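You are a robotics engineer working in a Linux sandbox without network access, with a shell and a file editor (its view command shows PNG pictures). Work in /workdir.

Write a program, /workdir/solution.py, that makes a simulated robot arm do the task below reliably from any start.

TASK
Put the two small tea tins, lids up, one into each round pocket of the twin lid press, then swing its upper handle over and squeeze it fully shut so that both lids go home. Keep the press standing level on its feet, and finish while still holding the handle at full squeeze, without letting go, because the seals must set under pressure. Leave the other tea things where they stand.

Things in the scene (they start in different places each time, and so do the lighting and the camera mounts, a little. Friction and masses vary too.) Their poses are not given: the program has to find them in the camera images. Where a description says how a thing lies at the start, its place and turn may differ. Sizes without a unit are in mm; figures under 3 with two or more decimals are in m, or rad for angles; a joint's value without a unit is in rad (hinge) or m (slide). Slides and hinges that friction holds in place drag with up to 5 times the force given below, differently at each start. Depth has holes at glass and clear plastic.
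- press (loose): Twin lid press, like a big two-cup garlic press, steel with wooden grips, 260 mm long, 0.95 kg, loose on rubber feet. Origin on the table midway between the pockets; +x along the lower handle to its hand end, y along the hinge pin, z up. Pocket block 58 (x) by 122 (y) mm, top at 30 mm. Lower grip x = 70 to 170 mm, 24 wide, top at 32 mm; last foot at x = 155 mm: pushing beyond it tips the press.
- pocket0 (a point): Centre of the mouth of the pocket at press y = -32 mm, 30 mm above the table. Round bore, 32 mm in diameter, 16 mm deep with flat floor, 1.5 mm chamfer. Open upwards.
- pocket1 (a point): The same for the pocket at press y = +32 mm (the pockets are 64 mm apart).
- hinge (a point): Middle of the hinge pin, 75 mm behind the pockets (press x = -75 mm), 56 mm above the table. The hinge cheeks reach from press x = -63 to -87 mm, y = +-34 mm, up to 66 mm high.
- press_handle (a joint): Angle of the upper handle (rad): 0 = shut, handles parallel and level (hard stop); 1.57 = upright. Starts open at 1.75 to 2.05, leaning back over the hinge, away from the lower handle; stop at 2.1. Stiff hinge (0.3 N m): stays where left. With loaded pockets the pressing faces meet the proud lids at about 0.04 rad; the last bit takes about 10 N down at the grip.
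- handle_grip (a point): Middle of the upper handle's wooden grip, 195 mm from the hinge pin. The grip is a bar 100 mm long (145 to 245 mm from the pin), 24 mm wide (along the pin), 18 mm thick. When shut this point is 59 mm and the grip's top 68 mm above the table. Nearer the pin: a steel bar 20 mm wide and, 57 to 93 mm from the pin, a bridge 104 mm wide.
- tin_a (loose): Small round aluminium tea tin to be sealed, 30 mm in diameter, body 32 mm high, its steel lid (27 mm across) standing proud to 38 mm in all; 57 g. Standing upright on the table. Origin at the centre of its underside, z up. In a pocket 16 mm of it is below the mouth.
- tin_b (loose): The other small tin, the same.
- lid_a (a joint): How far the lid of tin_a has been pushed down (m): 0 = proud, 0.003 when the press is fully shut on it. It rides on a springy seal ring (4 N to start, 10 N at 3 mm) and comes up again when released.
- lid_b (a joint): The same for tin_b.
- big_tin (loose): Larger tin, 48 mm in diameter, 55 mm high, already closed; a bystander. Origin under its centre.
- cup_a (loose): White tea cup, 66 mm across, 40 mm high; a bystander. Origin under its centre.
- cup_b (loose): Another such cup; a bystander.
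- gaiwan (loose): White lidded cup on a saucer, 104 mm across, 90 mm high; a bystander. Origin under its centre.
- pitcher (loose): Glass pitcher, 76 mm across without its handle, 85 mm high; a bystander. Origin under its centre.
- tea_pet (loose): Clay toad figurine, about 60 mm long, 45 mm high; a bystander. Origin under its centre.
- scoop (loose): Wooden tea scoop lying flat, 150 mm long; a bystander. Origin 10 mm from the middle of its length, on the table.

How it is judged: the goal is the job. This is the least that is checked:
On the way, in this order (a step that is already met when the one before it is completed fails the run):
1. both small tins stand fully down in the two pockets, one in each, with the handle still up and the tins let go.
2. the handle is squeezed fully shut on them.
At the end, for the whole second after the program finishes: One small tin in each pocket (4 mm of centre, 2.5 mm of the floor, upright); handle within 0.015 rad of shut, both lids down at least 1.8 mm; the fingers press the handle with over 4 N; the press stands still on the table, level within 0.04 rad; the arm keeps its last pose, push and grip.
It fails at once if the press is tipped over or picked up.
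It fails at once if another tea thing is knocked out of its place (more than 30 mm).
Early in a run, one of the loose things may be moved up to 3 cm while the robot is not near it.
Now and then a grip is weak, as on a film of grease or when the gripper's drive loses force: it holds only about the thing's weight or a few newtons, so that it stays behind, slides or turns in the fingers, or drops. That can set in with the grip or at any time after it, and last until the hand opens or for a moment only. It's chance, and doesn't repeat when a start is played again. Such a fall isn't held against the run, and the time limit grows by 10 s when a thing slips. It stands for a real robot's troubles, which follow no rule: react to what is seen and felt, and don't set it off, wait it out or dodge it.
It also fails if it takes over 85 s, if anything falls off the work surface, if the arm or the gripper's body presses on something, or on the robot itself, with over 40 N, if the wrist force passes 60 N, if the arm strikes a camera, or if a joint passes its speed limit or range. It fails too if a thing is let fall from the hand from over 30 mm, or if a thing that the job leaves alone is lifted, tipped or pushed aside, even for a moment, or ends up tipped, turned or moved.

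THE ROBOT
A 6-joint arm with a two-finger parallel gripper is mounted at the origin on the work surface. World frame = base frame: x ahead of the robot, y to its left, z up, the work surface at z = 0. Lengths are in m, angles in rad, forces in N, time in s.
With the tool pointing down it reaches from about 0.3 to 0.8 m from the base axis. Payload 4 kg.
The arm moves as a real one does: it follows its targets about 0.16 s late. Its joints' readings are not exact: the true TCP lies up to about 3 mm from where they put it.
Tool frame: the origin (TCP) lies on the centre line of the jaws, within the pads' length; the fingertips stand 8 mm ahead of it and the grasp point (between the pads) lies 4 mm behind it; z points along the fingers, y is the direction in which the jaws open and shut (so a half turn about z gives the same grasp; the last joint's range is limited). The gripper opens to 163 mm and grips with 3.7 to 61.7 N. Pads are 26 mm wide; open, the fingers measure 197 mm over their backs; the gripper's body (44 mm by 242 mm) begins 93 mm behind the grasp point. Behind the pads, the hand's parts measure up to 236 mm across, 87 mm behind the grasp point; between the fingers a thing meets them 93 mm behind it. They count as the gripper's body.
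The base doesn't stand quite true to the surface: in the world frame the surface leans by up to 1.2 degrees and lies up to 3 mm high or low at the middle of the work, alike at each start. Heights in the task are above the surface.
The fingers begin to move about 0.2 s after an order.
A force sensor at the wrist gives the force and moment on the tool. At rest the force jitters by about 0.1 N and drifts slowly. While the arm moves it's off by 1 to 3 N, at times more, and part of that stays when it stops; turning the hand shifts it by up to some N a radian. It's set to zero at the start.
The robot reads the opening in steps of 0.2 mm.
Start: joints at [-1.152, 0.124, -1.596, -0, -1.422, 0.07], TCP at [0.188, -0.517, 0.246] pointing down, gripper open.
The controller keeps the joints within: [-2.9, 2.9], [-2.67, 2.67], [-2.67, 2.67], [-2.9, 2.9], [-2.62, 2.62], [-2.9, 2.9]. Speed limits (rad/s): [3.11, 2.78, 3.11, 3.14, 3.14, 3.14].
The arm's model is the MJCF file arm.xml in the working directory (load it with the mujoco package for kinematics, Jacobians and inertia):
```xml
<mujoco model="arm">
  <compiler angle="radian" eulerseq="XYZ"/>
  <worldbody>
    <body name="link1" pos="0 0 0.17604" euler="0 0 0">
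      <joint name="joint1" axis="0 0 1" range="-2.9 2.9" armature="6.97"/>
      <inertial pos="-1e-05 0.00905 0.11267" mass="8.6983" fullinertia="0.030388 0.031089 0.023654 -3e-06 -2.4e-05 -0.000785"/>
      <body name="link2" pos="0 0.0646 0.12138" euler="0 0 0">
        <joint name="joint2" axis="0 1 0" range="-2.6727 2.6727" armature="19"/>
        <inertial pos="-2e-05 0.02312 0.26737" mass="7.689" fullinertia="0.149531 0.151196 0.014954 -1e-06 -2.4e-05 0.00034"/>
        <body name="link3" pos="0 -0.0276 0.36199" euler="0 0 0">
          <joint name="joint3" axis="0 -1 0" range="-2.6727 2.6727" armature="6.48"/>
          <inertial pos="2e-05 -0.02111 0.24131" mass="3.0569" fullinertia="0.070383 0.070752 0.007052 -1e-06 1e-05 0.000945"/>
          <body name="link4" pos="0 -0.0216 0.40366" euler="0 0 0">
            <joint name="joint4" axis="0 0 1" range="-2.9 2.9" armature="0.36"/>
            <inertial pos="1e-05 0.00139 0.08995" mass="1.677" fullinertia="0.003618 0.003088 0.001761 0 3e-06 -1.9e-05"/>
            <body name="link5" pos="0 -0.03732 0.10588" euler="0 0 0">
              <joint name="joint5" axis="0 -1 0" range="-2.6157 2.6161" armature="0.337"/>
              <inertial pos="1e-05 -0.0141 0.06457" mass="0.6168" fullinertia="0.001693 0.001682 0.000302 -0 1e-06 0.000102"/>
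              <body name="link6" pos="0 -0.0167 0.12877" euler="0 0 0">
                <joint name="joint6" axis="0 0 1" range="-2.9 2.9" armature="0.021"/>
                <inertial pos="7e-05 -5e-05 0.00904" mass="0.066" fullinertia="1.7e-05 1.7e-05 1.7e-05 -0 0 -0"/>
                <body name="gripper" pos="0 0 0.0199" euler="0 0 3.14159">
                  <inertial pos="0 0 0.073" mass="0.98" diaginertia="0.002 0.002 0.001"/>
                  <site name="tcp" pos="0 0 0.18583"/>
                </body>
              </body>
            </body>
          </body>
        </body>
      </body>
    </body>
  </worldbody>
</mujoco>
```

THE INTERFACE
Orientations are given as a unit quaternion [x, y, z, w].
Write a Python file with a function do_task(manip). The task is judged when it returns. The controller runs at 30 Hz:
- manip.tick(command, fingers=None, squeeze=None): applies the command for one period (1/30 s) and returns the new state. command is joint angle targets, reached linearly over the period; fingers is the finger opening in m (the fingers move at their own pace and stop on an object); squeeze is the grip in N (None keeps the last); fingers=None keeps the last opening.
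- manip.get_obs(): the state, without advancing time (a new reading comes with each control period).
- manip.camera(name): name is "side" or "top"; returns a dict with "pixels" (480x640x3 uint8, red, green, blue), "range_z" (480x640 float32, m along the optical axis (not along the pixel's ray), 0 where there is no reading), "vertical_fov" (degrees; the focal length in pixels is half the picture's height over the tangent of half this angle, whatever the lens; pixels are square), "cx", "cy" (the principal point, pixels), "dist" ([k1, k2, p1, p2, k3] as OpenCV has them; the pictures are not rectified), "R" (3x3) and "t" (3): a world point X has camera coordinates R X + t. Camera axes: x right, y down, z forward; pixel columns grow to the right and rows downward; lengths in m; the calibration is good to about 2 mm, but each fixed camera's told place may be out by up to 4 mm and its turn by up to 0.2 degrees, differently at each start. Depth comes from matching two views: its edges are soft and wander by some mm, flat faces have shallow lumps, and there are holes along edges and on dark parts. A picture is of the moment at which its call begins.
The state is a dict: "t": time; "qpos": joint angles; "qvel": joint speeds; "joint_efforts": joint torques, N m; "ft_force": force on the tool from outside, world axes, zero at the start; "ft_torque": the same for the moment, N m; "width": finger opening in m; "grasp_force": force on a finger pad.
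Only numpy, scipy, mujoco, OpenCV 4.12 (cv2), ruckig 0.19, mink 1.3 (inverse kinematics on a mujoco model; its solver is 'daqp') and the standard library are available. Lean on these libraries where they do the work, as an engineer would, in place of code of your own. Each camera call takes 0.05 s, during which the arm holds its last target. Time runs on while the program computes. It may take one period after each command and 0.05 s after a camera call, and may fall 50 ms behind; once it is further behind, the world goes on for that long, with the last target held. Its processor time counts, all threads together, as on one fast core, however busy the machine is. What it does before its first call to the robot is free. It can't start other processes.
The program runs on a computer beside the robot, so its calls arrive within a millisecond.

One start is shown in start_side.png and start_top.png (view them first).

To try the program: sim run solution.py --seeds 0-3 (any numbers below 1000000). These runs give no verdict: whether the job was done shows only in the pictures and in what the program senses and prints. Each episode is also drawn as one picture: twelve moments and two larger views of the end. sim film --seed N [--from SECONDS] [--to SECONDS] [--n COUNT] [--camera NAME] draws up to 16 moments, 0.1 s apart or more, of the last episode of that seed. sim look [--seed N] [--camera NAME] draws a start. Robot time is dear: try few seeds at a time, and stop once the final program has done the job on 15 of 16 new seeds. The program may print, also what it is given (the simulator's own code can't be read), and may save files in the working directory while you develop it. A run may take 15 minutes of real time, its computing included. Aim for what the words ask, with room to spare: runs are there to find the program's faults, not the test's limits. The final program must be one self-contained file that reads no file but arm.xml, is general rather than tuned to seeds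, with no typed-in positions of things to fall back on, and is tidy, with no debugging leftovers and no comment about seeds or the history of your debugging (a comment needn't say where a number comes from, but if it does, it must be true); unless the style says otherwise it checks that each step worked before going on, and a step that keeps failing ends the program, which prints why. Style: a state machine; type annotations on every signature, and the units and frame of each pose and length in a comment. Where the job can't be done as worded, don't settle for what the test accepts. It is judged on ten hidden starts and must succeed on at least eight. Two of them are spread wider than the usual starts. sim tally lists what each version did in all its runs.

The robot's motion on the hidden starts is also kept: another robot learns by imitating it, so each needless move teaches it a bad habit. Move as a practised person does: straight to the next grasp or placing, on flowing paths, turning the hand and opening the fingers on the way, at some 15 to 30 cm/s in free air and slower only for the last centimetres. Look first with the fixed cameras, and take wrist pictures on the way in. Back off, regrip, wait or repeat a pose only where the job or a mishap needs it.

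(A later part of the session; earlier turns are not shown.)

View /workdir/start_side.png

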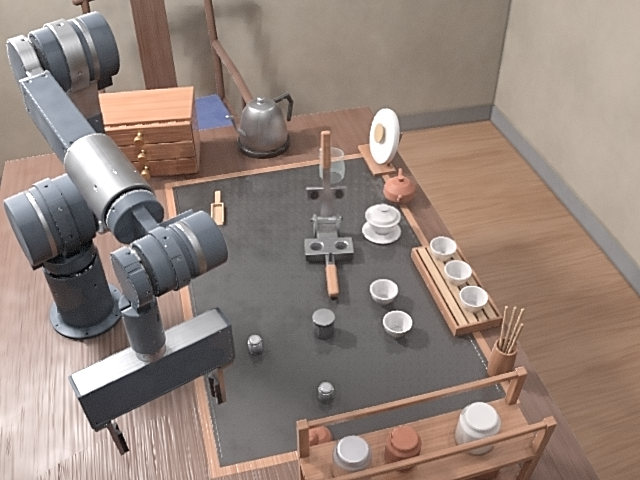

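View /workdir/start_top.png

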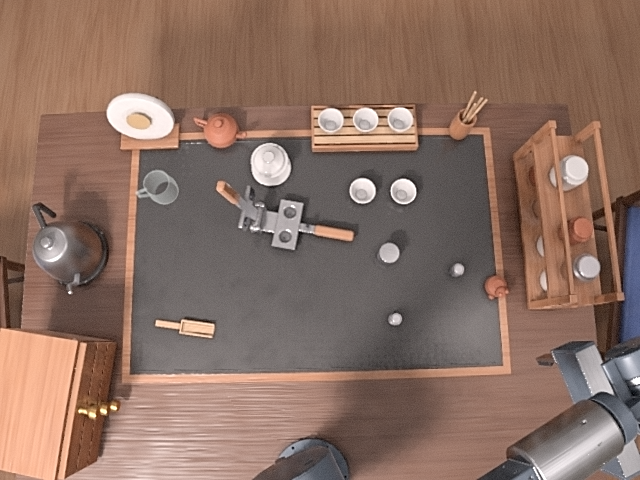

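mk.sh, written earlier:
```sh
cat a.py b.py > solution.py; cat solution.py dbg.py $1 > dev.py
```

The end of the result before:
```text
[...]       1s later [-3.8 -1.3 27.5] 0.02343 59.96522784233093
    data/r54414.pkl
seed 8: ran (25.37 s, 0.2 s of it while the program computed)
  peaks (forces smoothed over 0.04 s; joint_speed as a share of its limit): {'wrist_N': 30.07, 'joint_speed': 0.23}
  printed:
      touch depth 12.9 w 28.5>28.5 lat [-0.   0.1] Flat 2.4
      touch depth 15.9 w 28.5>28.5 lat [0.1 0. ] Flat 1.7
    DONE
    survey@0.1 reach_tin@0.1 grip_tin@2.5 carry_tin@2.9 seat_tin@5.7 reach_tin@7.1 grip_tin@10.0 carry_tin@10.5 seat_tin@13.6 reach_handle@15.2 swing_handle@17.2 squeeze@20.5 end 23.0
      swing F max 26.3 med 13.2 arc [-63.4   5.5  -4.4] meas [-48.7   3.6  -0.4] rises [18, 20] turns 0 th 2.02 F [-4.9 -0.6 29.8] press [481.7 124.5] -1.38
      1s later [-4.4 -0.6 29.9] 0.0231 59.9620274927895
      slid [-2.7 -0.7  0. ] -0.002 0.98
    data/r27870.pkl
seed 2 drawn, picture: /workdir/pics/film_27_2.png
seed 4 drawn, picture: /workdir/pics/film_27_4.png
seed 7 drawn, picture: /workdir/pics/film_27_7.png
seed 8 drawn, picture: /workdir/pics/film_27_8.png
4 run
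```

```bash
cd /workdir && wc -l a.py b.py c.py && cat a.py
```

```bash
cd /workdir && cat b.py
```

```bash
cd /workdir && cat c.py
```

```bash
cd /workdir && cat mk.sh dbg.py sw.py lg.py h1.py; ls data; sim tally
```

```text
  469 a.py
  365 b.py
  512 c.py
 1346 total
"""Load two tea tins into a twin lid press, swing its handle over and hold it shut.

Lengths are in m, angles in rad, forces in N and times in s. Unless a comment says otherwise,
positions are in the table frame: the robot's base frame, leant so that z = 0 is the work surface.
A "frame" is a 4x4 transform into the table frame. A "pose" is [x, y, z, yaw, pitch] of the TCP:
the tool points down, is turned by yaw about z and then tilted by pitch about the jaws' axis.

The pockets leave 1 mm of play, less than the errors of cameras and joints. So the hand itself is
sighted in both cameras, and one least-squares fit ties hand, tins and press together.
"""
from __future__ import annotations

from collections import Counter
from dataclasses import dataclass
from enum import Enum, auto
from typing import Any, Callable

import cv2
import mink
import mujoco
import numpy as np
import ruckig
from scipy.interpolate import CubicHermiteSpline
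from scipy.spatial.transform import Rotation

Array = np.ndarray
cv2.setNumThreads(1)

# Tins (m).
TIN_RADIUS = 0.015
TIN_HEIGHT = 0.038
LID_RADIUS = 0.0135
LID_PROUD = 0.006
SHOULDER_RADIUS = 0.0145  # the bright top of the body, inside its rounded edge
# Press (m, press frame: origin on the table between the pockets, x along the lower handle).
BLOCK_TOP = 0.030
POCKET_FLOOR = 0.014
POCKET_Y = 0.032
HINGE = np.array([-0.075, 0.0, 0.056])
# The grip is held inside the last foot, but so near its end that it pivots on a small patch of the pads.
GRIP_RADIUS = 0.229  # from the hinge pin
GRIP_RISE = 0.003  # the grip's middle above the pin when shut
GRIP_WIDTH = 0.024
LOWER_GRIP_TOP = 0.032
# Hand (m, tool frame).
TIP_AHEAD = 0.008  # fingertips ahead of the TCP
PAD_BEHIND = 0.006  # the middle of the pads' patch on the grip, behind the TCP
PAD_HALF_WIDTH = 0.013
FINGER_THICKNESS = 0.017
BODY_HALF_X, BODY_HALF_Y = 0.022, 0.121
BODY_NEAR_Z, BODY_FAR_Z = -0.097, -0.1855
WRIST_RADIUS = 0.024
# Grid on which the arm's reach is searched (m, table frame).
MAP_CORNER = np.array([0.20, -0.63])
MAP_STEP = 0.003
MAP_SIZE = (230, 420)  # cells along x and y
CAMERAS = ("top", "side")


# ---------------------------------------------------------------------------------- geometry

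def frame(origin: Any, yaw: float = 0.0) -> Array:
    """Level frame at `origin` (m), turned by `yaw` (rad)."""
    c, s = np.cos(yaw), np.sin(yaw)
    return np.array([[c, -s, 0, origin[0]], [s, c, 0, origin[1]], [0, 0, 1, origin[2]], [0, 0, 0, 1]])


def tool_frame(pose: Array) -> Array:
    """Tool frame of a pose."""
    tool = frame(pose[:3])
    tool[:3, :3] = Rotation.from_euler("ZY", pose[3:]).as_matrix() * [1, -1, -1]
    return tool


def apply(transform: Array, points: Any) -> Array:
    """Points (m) given in a frame, expressed in its parent."""
    return np.asarray(points) @ transform[:3, :3].T + transform[:3, 3]


def grip_point(angle: Any, along: Any = GRIP_RADIUS, above: Any = GRIP_RISE, across: Any = 0.0) -> Array:
    """Point of the upper handle (m, press frame) at a handle angle (rad)."""
    c, s = np.cos(angle), np.sin(angle)
    return HINGE + np.stack(np.broadcast_arrays(along * c - above * s, across, along * s + above * c), -1)


class Kinematics:
    """The arm's model, as seen from the table frame."""

    def __init__(self) -> None:
        self.model = mujoco.MjModel.from_xml_path("arm.xml")
        self.config = mink.Configuration(self.model)
        self.task = mink.FrameTask("tcp", "site", position_cost=1.0, orientation_cost=1.0)
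        self.table = np.eye(4)  # table frame in the world frame

    def tool(self, q: Array) -> Array:
        """Tool frame at joint angles `q`."""
        self.config.update(q)
        return np.linalg.inv(self.table) @ self.config.get_transform_frame_to_world("tcp", "site").as_matrix()

    def solve(self, pose: Array, q: Array, steps: int = 3) -> Array:
        """Joint angles for `pose`, starting from `q`."""
        self.config.update(q)
        self.task.set_target(mink.SE3.from_matrix(self.table @ tool_frame(pose)))
        for _ in range(steps):
            self.config.integrate_inplace(mink.solve_ik(self.config, [self.task], 1.0, "daqp", 1e-4), 1.0)
        return self.config.q.copy()

    def jacobian(self, q: Array, point: Array) -> Array:
        """Motion of a hand-fixed `point` (m) per joint angle (3x6, m/rad)."""
        self.config.update(q)
        jac = np.zeros((3, 6))
        mujoco.mj_jac(self.model, self.config.data, jac, None, apply(self.table, point), self.model.body("gripper").id)
        return self.table[:3, :3].T @ jac

    def arm_spheres(self, q: Array) -> Array:
        """Rows [x, y, z, radius] (m) that cover forearm and wrist."""
        self.config.update(q)
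        spheres = [("link4", (0, 0, z), 0.051) for z in np.linspace(-0.40, 0.04, 15)]
        spheres += [("link5", (0, y, 0), r) for y, r in ((0.085, 0.052), (0.055, 0.05), (0.025, 0.048), (-0.01, 0.042))]
        spheres += [("link6", (0, 0, z), 0.031) for z in (-0.08, -0.055, -0.03, -0.005, 0.015)]
        bodies = [self.config.data.body(name) for name, _, _ in spheres]
        centres = [body.xpos + body.xmat.reshape(3, 3) @ sphere[1] for body, sphere in zip(bodies, spheres)]
        return np.c_[apply(np.linalg.inv(self.table), centres), [sphere[2] for sphere in spheres]]


# ---------------------------------------------------------------------------------- pictures

class View:
    """One camera picture, with the joint angles at which it was taken."""

    def __init__(self, name: str, shot: dict[str, Any], q: Array, width: float, kin: Kinematics) -> None:
        self.name, self.q = name, q
        self.rgb, self.depth = shot["pixels"], shot["range_z"]
        focal = 0.5 * self.rgb.shape[0] / np.tan(np.radians(shot["vertical_fov"]) / 2)  # pixels
        self.lens = np.array([[focal, 0, shot["cx"]], [0, focal, shot["cy"]], [0, 0, 1]])
        self.dist = np.asarray(shot["dist"], float)
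        self.rot = shot["R"] @ kin.table[:3, :3]  # table frame to camera frame
        self.shift = shot["R"] @ kin.table[:3, 3] + shot["t"]
        self.eye = -self.rot.T @ self.shift  # m
        self.tool = kin.tool(q)
        hand = [(0, y, z, 0.034) for y in np.linspace(-0.11, 0.11, 9) for z in (-0.11, -0.14, -0.165)]
        hand += [(0, side * (width + FINGER_THICKNESS) / 2, z, 0.014)
                 for side in (-1, 1) for z in np.linspace(-0.085, 0, 7)]
        hand = np.array(hand)
        self.arm_mask = self._silhouette(kin.arm_spheres(q))
        self.robot_mask = self.arm_mask | self._silhouette(np.c_[apply(self.tool, hand[:, :3]), hand[:, 3]])

    def _silhouette(self, spheres: Array) -> Array:
        """Mask of the pixels that spheres (rows [x, y, z, radius], m) cover."""
        mask = np.zeros(self.depth.shape, np.uint8)
        centres = spheres[:, :3] @ self.rot.T + self.shift
        radii = self.lens[0, 0] * spheres[:, 3] * np.linalg.norm(centres, axis=1) / centres[:, 2] ** 2
        in_view = np.hypot(centres[:, 0], centres[:, 1]) < 1.1 * centres[:, 2]
        for (u, v), radius in zip(self.project(spheres[in_view, :3]), radii[in_view]):
            cv2.circle(mask, (round(u), round(v)), round(radius), 1, -1)
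        return mask

    def project(self, points: Array) -> Array:
        """Pixels of points (m)."""
        if not len(points):
            return np.zeros((0, 2))
        pixels = cv2.projectPoints(points.reshape(-1, 3).astype(float), cv2.Rodrigues(self.rot)[0],
                                   self.shift, self.lens, self.dist)[0]
        return pixels.reshape(*points.shape[:-1], 2)

    def covered(self, pixels: Array, mask: Array) -> Array:
        """Which pixels lie under `mask` or outside the picture."""
        u, v = np.moveaxis(np.rint(pixels).astype(int), -1, 0)
        rows, cols = mask.shape
        inside = (u > 3) & (u < cols - 4) & (v > 3) & (v < rows - 4)
        return ~inside | (mask[np.clip(v, 0, rows - 1), np.clip(u, 0, cols - 1)] > 0)

    def to_map(self, image: Array, z: float, interpolation: int = cv2.INTER_NEAREST) -> Array:
        """`image` resampled on the map grid, laid at height `z` (m)."""
        homography = np.c_[self.rot[:, :2] * MAP_STEP, self.rot @ [*MAP_CORNER, z] + self.shift]
        maps = cv2.initUndistortRectifyMap(self.lens, self.dist, np.linalg.inv(homography), np.eye(3),
                                           MAP_SIZE, cv2.CV_32FC1)
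        return cv2.remap(image, *maps, interpolation)

    def relief(self, z: float) -> Array:
        """The depth point (m) on the ray through each map cell at height `z`; NaN in holes."""
        depth = self.to_map(self.depth, z)
        v, u = np.indices(depth.shape, np.float32)
        rays = np.dstack([u * MAP_STEP, v * MAP_STEP, np.zeros_like(u)]) + np.float32([*MAP_CORNER, z] - self.eye)
        scale = np.where(depth > 0, depth, np.nan) / (rays @ np.float32(self.rot[2]))
        return np.float32(self.eye) + rays * scale[..., None]


def fit_surface(points: Array) -> Array:
    """[a, b, c] of the work surface z = a x + b y + c (m) in a relief."""
    points = points[::4, ::4].reshape(-1, 3)
    points = points[np.abs(points[:, 2]) < 0.035]
    design = np.c_[points[:, :2], np.ones(len(points))]
    near = np.ones(len(points), bool)
    for tolerance in (0.012, 0.007, 0.005, 0.005):
        plane = np.linalg.lstsq(design[near], points[near, 2], rcond=None)[0]
        near = np.abs(points[:, 2] - design @ plane) < tolerance
    return plane


def level_relief(view: View, z: float) -> Array:
    """Relief with heights counted from the surface as this picture's depth shows it."""
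    points = view.relief(z)
    plane = fit_surface(points)
    points[..., 2] -= points[..., :2] @ np.float32(plane[:2]) + plane[2]
    return points


def search_press(heights: Array) -> tuple[Array, float, float]:
    """Rough place (m), yaw (rad) and match (0 to 2) of the press's cross shape in a height map (m)."""
    heights = np.nan_to_num(heights, nan=BLOCK_TOP)
    raised = np.exp(-((heights - 0.027) / 0.012) ** 2) - np.exp(-(heights / 0.008) ** 2)
    raised = cv2.resize(raised, None, fx=0.5, fy=0.5, interpolation=cv2.INTER_AREA)
    gx, gy = np.meshgrid(*[np.arange(-31, 32) * 2 * MAP_STEP] * 2)
    best = (np.zeros(2), 0.0, -np.inf)
    for yaw in np.radians(np.arange(-180, 180, 6)):
        x, y = gx * np.cos(yaw) + gy * np.sin(yaw), np.abs(gy * np.cos(yaw) - gx * np.sin(yaw))
        body, near, far = (
            (x > -0.055) & ((np.abs(x) < 0.029 + m) & (y < 0.061 + m) | (x < 0.17 + m) & (y < 0.012 + m)
                            | (x < 0) & (y < 0.027 + m)) for m in (0.0, 0.006, 0.020))
        border = far & ~near
        kernel = np.float32(body / body.sum() - border / border.sum())
        _, match, _, cell = cv2.minMaxLoc(cv2.filter2D(raised, -1, kernel, borderType=cv2.BORDER_CONSTANT))
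        if match > best[2]:
            best = (MAP_CORNER + (2 * np.array(cell) + 0.5) * MAP_STEP, yaw, match)
    return best


def search_lids(view: View, heights: Array) -> list[Array]:
    """Places (m) of lone, bright, colourless discs of a tin's size and height, the clearest first."""
    rgb = view.to_map(view.rgb, TIN_HEIGHT, cv2.INTER_LINEAR).astype(np.float32)
    radius = np.hypot(*np.meshgrid(*[np.arange(-9, 10) * MAP_STEP] * 2))
    disc, ring = (np.float32(m / m.sum()) for m in (radius < 0.011, (radius > 0.019) & (radius < 0.025)))
    white = cv2.min(cv2.min(rgb[..., 0], rgb[..., 1]), rgb[..., 2])
    heights = np.nan_to_num(heights, nan=0.02)
    contrast = cv2.filter2D(white, -1, disc - ring)
    top, around = cv2.filter2D(heights, -1, disc), cv2.filter2D(heights, -1, ring)
    tint = cv2.filter2D(rgb[..., 0] - rgb[..., 2], -1, disc)
    peaks = ((contrast == cv2.dilate(contrast, np.ones((9, 9)))) & (contrast > 45) & (tint < 35)
             & (top < 0.046) & (top - around > 0.010) & (around < 0.02))
    v, u = np.nonzero(peaks)
    return [MAP_CORNER + np.array([u[i], v[i]]) * MAP_STEP for i in np.argsort(-contrast[v, u])[:6]]


def measure_handle(views: list[View], presses: list[Array], low: float, high: float) -> tuple[float, float]:
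    """Handle angle (rad, `low` to `high`) at which the grip looks wooden and its surroundings don't, and the match.

    `presses` holds the press frame as each view shows it.
    """
    angles = np.arange(low, high, 0.01)[:, None]
    # Samples (m): along the handle, towards the camera, across the handle.
    wood = [(r, 0.007, y) for r in (0.148, 0.153, 0.175, 0.215) for y in (-0.007, 0.007)]
    wood += [(0.242, up, y) for up in (-0.006, 0.0) for y in (-0.007, 0.007)]
    other = [(r, 0.009, y) for r in (0.128, 0.136, 0.141) for y in (-0.005, 0.005)]
    other += [(r, -0.011, y) for r in (0.249, 0.254) for y in (-0.005, 0.005)]
    other += [(0.195, 0.0, y) for y in (-0.024, 0.024)]
    along, towards, across = np.array(wood + other).T
    weights = np.r_[np.full(len(wood), 1 / len(wood)), np.full(len(other), -1 / len(other))]
    score = np.zeros(len(angles))
    for view, press in zip(views, presses):
        eye = apply(np.linalg.inv(press), view.eye) - HINGE
        facing = np.sign(eye[2] * np.cos(angles) - eye[0] * np.sin(angles))
        pixels = view.project(apply(press, grip_point(angles, along, GRIP_RISE + towards * facing, across)))
        colour = cv2.remap(view.rgb, np.float32(pixels), None, cv2.INTER_LINEAR).astype(float)
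        wooden = np.clip((colour[..., 0] - colour[..., 2]) / (colour[..., 0] + colour[..., 2] + 20) / 0.25, 0, 1)
        score += np.where(view.covered(pixels, view.robot_mask), 0.0, wooden - 0.3) @ weights
    near_best = np.clip(score - score.max() + 0.1, 0, None) * (np.abs(angles[:, 0] - angles[score.argmax()]) < 0.1)
    return float(near_best @ angles[:, 0] / near_best.sum()), float(score.max())


# ---------------------------------------------------------------------------------- outlines

@dataclass
class Outline:
    """Points on a thing's edges (m, in its own frame), with the edge's direction and its outward side."""
    points: Array
    along: Array
    outward: Array
    bright: Array  # True where the inside is known to be the brighter side


def straight_edges(edges: list[tuple[Any, Any, Any, bool]]) -> Outline:
    """Outline of straight edges, each given as (start, end, outward, bright inside)."""
    rows = []
    for start, end, outward, bright in edges:
        span = np.subtract(end, start)
        length = np.linalg.norm(span)
        rows += [(p, span / length, outward, bright) for p in np.linspace(start, end, int(length / 0.003))]
    return Outline(*(np.array(column) for column in zip(*rows)))


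def circle(radius: float) -> Outline:
    """Outline of a bright level disc (radius in m)."""
    angles = np.linspace(0, 2 * np.pi, 24, endpoint=False)
    outward = np.c_[np.cos(angles), np.sin(angles), np.zeros(24)]
    return Outline(radius * outward, np.cross([0, 0, 1], outward), outward, np.ones(24, bool))


def tin_outline(eye: Array) -> Outline:
    """The far rim of lid and shoulder, seen from `eye` (m, from the lid's centre). Highlights blur the near rim."""
    angles = np.linspace(-1.85, 1.85, 21)
    bearing = angles + np.arctan2(-eye[1], -eye[0])
    outward = np.c_[np.cos(bearing), np.sin(bearing), np.zeros(len(angles))]
    shoulder = SHOULDER_RADIUS - LID_PROUD * np.hypot(*eye[:2]) / eye[2] * np.cos(angles) > LID_RADIUS
    points = np.where(shoulder[:, None], SHOULDER_RADIUS * outward - [0, 0, LID_PROUD], LID_RADIUS * outward)
    return Outline(points, np.cross([0, 0, 1], outward), outward, np.ones(len(angles), bool))


def hand_outline(eye: Array) -> Outline:
    """The hand's bright top plate and the silhouettes of its body and wrist, as seen from `eye`.

    Outline and eye (m) are in the tool frame, moved to the middle of the plate.
    """
    x, y = BODY_HALF_X - 0.001, BODY_HALF_Y
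    edges = [((sx * x, sy * 0.034, 0), (sx * x, sy * 0.108, 0), (sx, 0, 0), True) for sx in (-1, 1) for sy in (-1, 1)]
    if np.hypot(*eye[:2]) > 0.5 * abs(eye[2]):
        sideways = np.array([eye[1], -eye[0], 0]) / np.hypot(*eye[:2])
        for side in (sideways, -sideways):
            corner, wrist = np.sign(side) * [x, y, 0], WRIST_RADIUS * side
            edges.append((corner + [0, 0, 0.008], corner + [0, 0, BODY_NEAR_Z - BODY_FAR_Z - 0.008], side, False))
            edges.append((wrist - [0, 0, 0.077], wrist - [0, 0, 0.027], side, False))
    return straight_edges(edges)


LID_OUTLINE = circle(LID_RADIUS)
BLOCK_OUTLINE = straight_edges([edge for s in (-1, 1) for edge in (
    ((-0.024, s * 0.061, 0), (0.024, s * 0.061, 0), (0, s, 0), True),
    ((0.029, s * 0.017, 0), (0.029, s * 0.056, 0), (1, 0, 0), True),
    ((-0.029, s * 0.034, 0), (-0.029, s * 0.056, 0), (-1, 0, 0), True))])


@dataclass
class Sighting:
    """Where one camera shows the origin of an outline."""
    camera: str
    eye: Array  # m
    point: Array  # m, at the height at which it was looked for
    turn: float  # rad about z, relative to the guess
    covariance: Array  # of the point's x and y, m^2
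    match: float  # 0 to 1, over the visible edges
    visible: float  # share of the outline that nothing of the robot hides


def project_outline(view: View, outline: Outline, at: Array, mask: Array) -> tuple[Array, Array, Array, Array]:
    """The outline's visible points in the frame `at`: which, their pixels, outward normals and pixels per m of x, y."""
    points = apply(at, outline.points)
    pixels = view.project(points[:, None] + 1e-3 * np.r_[np.eye(3), np.zeros((1, 3))])
    pixels, jac = pixels[:, 3], (pixels[:, :3] - pixels[:, 3:]) / 1e-3
    tangent, outward = (np.einsum("ni,nij->nj", v @ at[:3, :3].T, jac) for v in (outline.along, outline.outward))
    normal = np.c_[tangent[:, 1], -tangent[:, 0]] / np.linalg.norm(tangent, axis=1, keepdims=True)
    normal *= np.sign((outward * normal).sum(1, keepdims=True))
    seen = ~view.covered(pixels, mask) | ~outline.bright
    return seen, pixels[seen], normal[seen], jac[seen, :2]


def edge_strength(view: View, pixels: Array, normal: Array, bright: Array) -> Array:
    """Change of grey level per pixel across edges (rows) at trial `pixels` (columns); signed where `bright`."""
    inner, outer = (cv2.remap(view.rgb, np.float32(pixels + side * normal[:, None]), None, cv2.INTER_CUBIC)
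                    for side in (-0.5, 0.5))
    fall = cv2.subtract(inner, outer, dtype=cv2.CV_32F)
    third = np.full(3, 1 / 3, np.float32)
    return np.where(bright[:, None], fall @ third, np.sqrt(fall ** 2 @ third))


def fit_outline(view: View, outline: Outline, guess: Array, reach: float, max_turn: float = 0.0,
                mask: Array | None = None) -> Sighting | None:
    """Slide `outline` from the frame `guess` by up to `reach` (m) and `max_turn` (rad) onto the picture's edges."""
    mask = view.robot_mask if mask is None else mask
    shifts = np.linspace(-reach, reach, 2 * int(np.clip(reach / 0.001, 1, 15)) + 1)
    shifts = np.stack(np.meshgrid(shifts, shifts), -1).reshape(-1, 2)
    best, at, turn = -np.inf, guess, 0.0
    for trial in np.linspace(-max_turn, max_turn, 2 * int(max_turn / 0.06) + 1) * (max_turn >= 0.06):
        turned = guess.copy()
        turned[:3, :3] = frame([0, 0, 0], trial)[:3, :3] @ guess[:3, :3]
        seen, pixels, normal, jac = project_outline(view, outline, turned, mask)
        if seen.sum() < 10:
            return None
        matches = np.tanh(edge_strength(view, pixels[:, None] + shifts @ jac, normal, outline.bright[seen]) / 28).mean(0)
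        if matches.max() > best:
            best, at, turn = matches.max(), frame([*shifts[matches.argmax()], 0]) @ turned, trial

    # The nearest peak on a line across each edge point, in pixels.
    seen, pixels, normal, jac = project_outline(view, outline, at, mask)
    if seen.sum() < 10:
        return None
    rows, line = np.arange(seen.sum()), np.arange(-10, 11) / 4
    strength = edge_strength(view, pixels[:, None] + line[:, None] * normal[:, None], normal, outline.bright[seen])
    strength = cv2.GaussianBlur(strength, (7, 1), 1.2)
    peak = 4 + strength[:, 4:-4].argmax(1)
    left, mid, right = (strength[rows, peak + k] for k in (-1, 0, 1))
    offset = line[peak] + np.clip(0.5 * (left - right) / np.minimum(left - 2 * mid + right, -1e-6), -1, 1) / 4
    trust = (mid >= left) * (mid >= right) * np.clip((mid - 5) / 20, 0, 1)

    # Robust fit of x, y, turn and of the swelling of bright faces by blur.
    gain = np.einsum("nij,nj->ni", jac, normal)
    arm = outline.points[seen] @ at[:2, :3].T
    design = np.c_[gain, arm[:, 0] * gain[:, 1] - arm[:, 1] * gain[:, 0], outline.bright[seen]]
    prior = np.diag(np.array([0.05, 0.05, max(max_turn, 0.003), 0.25]) ** -2.0)
    fit = np.zeros(4)
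    for _ in range(6):
        weight = trust / (1 + ((offset - design @ fit) / 0.3) ** 2) / 0.7 ** 2
        covariance = np.linalg.inv(design.T @ (weight[:, None] * design) + prior)
        fit = covariance @ (design.T @ (weight * offset))
    on_edge = strength[rows, np.clip(np.rint(4 * design @ fit).astype(int) + 10, 0, 20)]
    return Sighting(view.name, view.eye, at[:3, 3] + [*fit[:2], 0], float(turn + fit[2]),
                    covariance[:2, :2] + 0.0004 ** 2 * np.eye(2), float(np.tanh(on_edge / 28).mean()),
                    float(seen.mean()))


# ---------------------------------------------------------------------------------- calibration

class Calibration:
    """Least-squares estimate of camera errors, joint offsets, the surface and the things' places."""

    # Spread of each camera's place (m) and turn (rad), the joint offsets (rad), the surface's slopes and height (m).
    SPREAD = np.array(([0.003] * 3 + [0.0025] * 3) * 2 + [0.0015] * 6 + [0.002, 0.002, 0.003])
    JOINTS, SURFACE = slice(12, 18), slice(18, 21)
    MID_REACH = 0.55  # m ahead of the base; the surface's height is counted there

    def __init__(self) -> None:
        self.errors = np.zeros(len(self.SPREAD))
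        self.hand: list[tuple[Sighting, Array, Array]] = []  # with the joints' own point (m) and its Jacobian
        self.things: dict[str, dict[str, Sighting]] = {}  # by name and camera
        self.places: dict[str, Array] = {}  # x and y, m

    @property
    def joint_offsets(self) -> Array:
        """What to add to the joint readings (rad)."""
        return self.errors[self.JOINTS]

    def surface(self, place: Array) -> float:
        """Height (m) of the work surface at `place` (m)."""
        return float(self.errors[self.SURFACE] @ [place[0] - self.MID_REACH, place[1], 1])

    def _effect(self, camera: str, eye: Array, point: Array, jacobian: Array | None) -> Array:
        """Level shift (m) of `point` in a camera per unknown error: for a hand point if `jacobian` is given."""
        ray = point - eye
        motion = np.zeros((3, len(self.SPREAD)))
        first = 6 * CAMERAS.index(camera)
        motion[:, first:first + 6] = np.c_[np.eye(3), np.cross(np.eye(3), ray).T]
        if jacobian is None:
            motion[2, self.SURFACE] = point[0] - self.MID_REACH, point[1], 1
        else:
            motion[:, self.JOINTS] = jacobian
        return np.c_[np.eye(2), -ray[:2] / ray[2]] @ motion

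    def shown_at(self, view: View, point: Array, jacobian: Array | None = None) -> Array:
        """Where `view` should show a thing's point (m, z above the surface) or a point of the hand."""
        return point + [*(self._effect(view.name, view.eye, point, jacobian) @ self.errors), 0]

    def solve(self) -> None:
        """Fit all sightings, giving little weight to any that disagrees with the rest."""
        known, names = len(self.SPREAD), list(self.things)
        blocks = [(s, np.c_[self._effect(s.camera, s.eye, s.point, jac), np.zeros((2, 2 * len(names)))],
                   (s.point - point)[:2]) for s, point, jac in self.hand]
        for i, name in enumerate(names):
            blocks += [(s, np.c_[self._effect(s.camera, s.eye, s.point, None), np.eye(2, 2 * len(names), 2 * i)],
                        s.point[:2]) for s in self.things[name].values()]
        whiten = np.array([np.linalg.inv(np.linalg.cholesky(s.covariance)) for s, _, _ in blocks])
        design = (whiten @ np.array([rows for _, rows, _ in blocks])).reshape(2 * len(blocks), -1)
        target = (whiten @ np.array([seen for _, _, seen in blocks])[..., None]).ravel()
        prior = np.diag(np.r_[self.SPREAD ** -2.0, np.zeros(2 * len(names))])
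        weight = np.ones(len(target))
        for _ in range(5):
            fit = np.linalg.solve(design.T @ (weight[:, None] * design) + prior, design.T @ (weight * target))
            weight = 1 / (1 + ((target - design @ fit) / 2) ** 2)
        self.errors = fit[:known]
        self.places = {name: fit[known + 2 * i:known + 2 * i + 2] for i, name in enumerate(names)}
```

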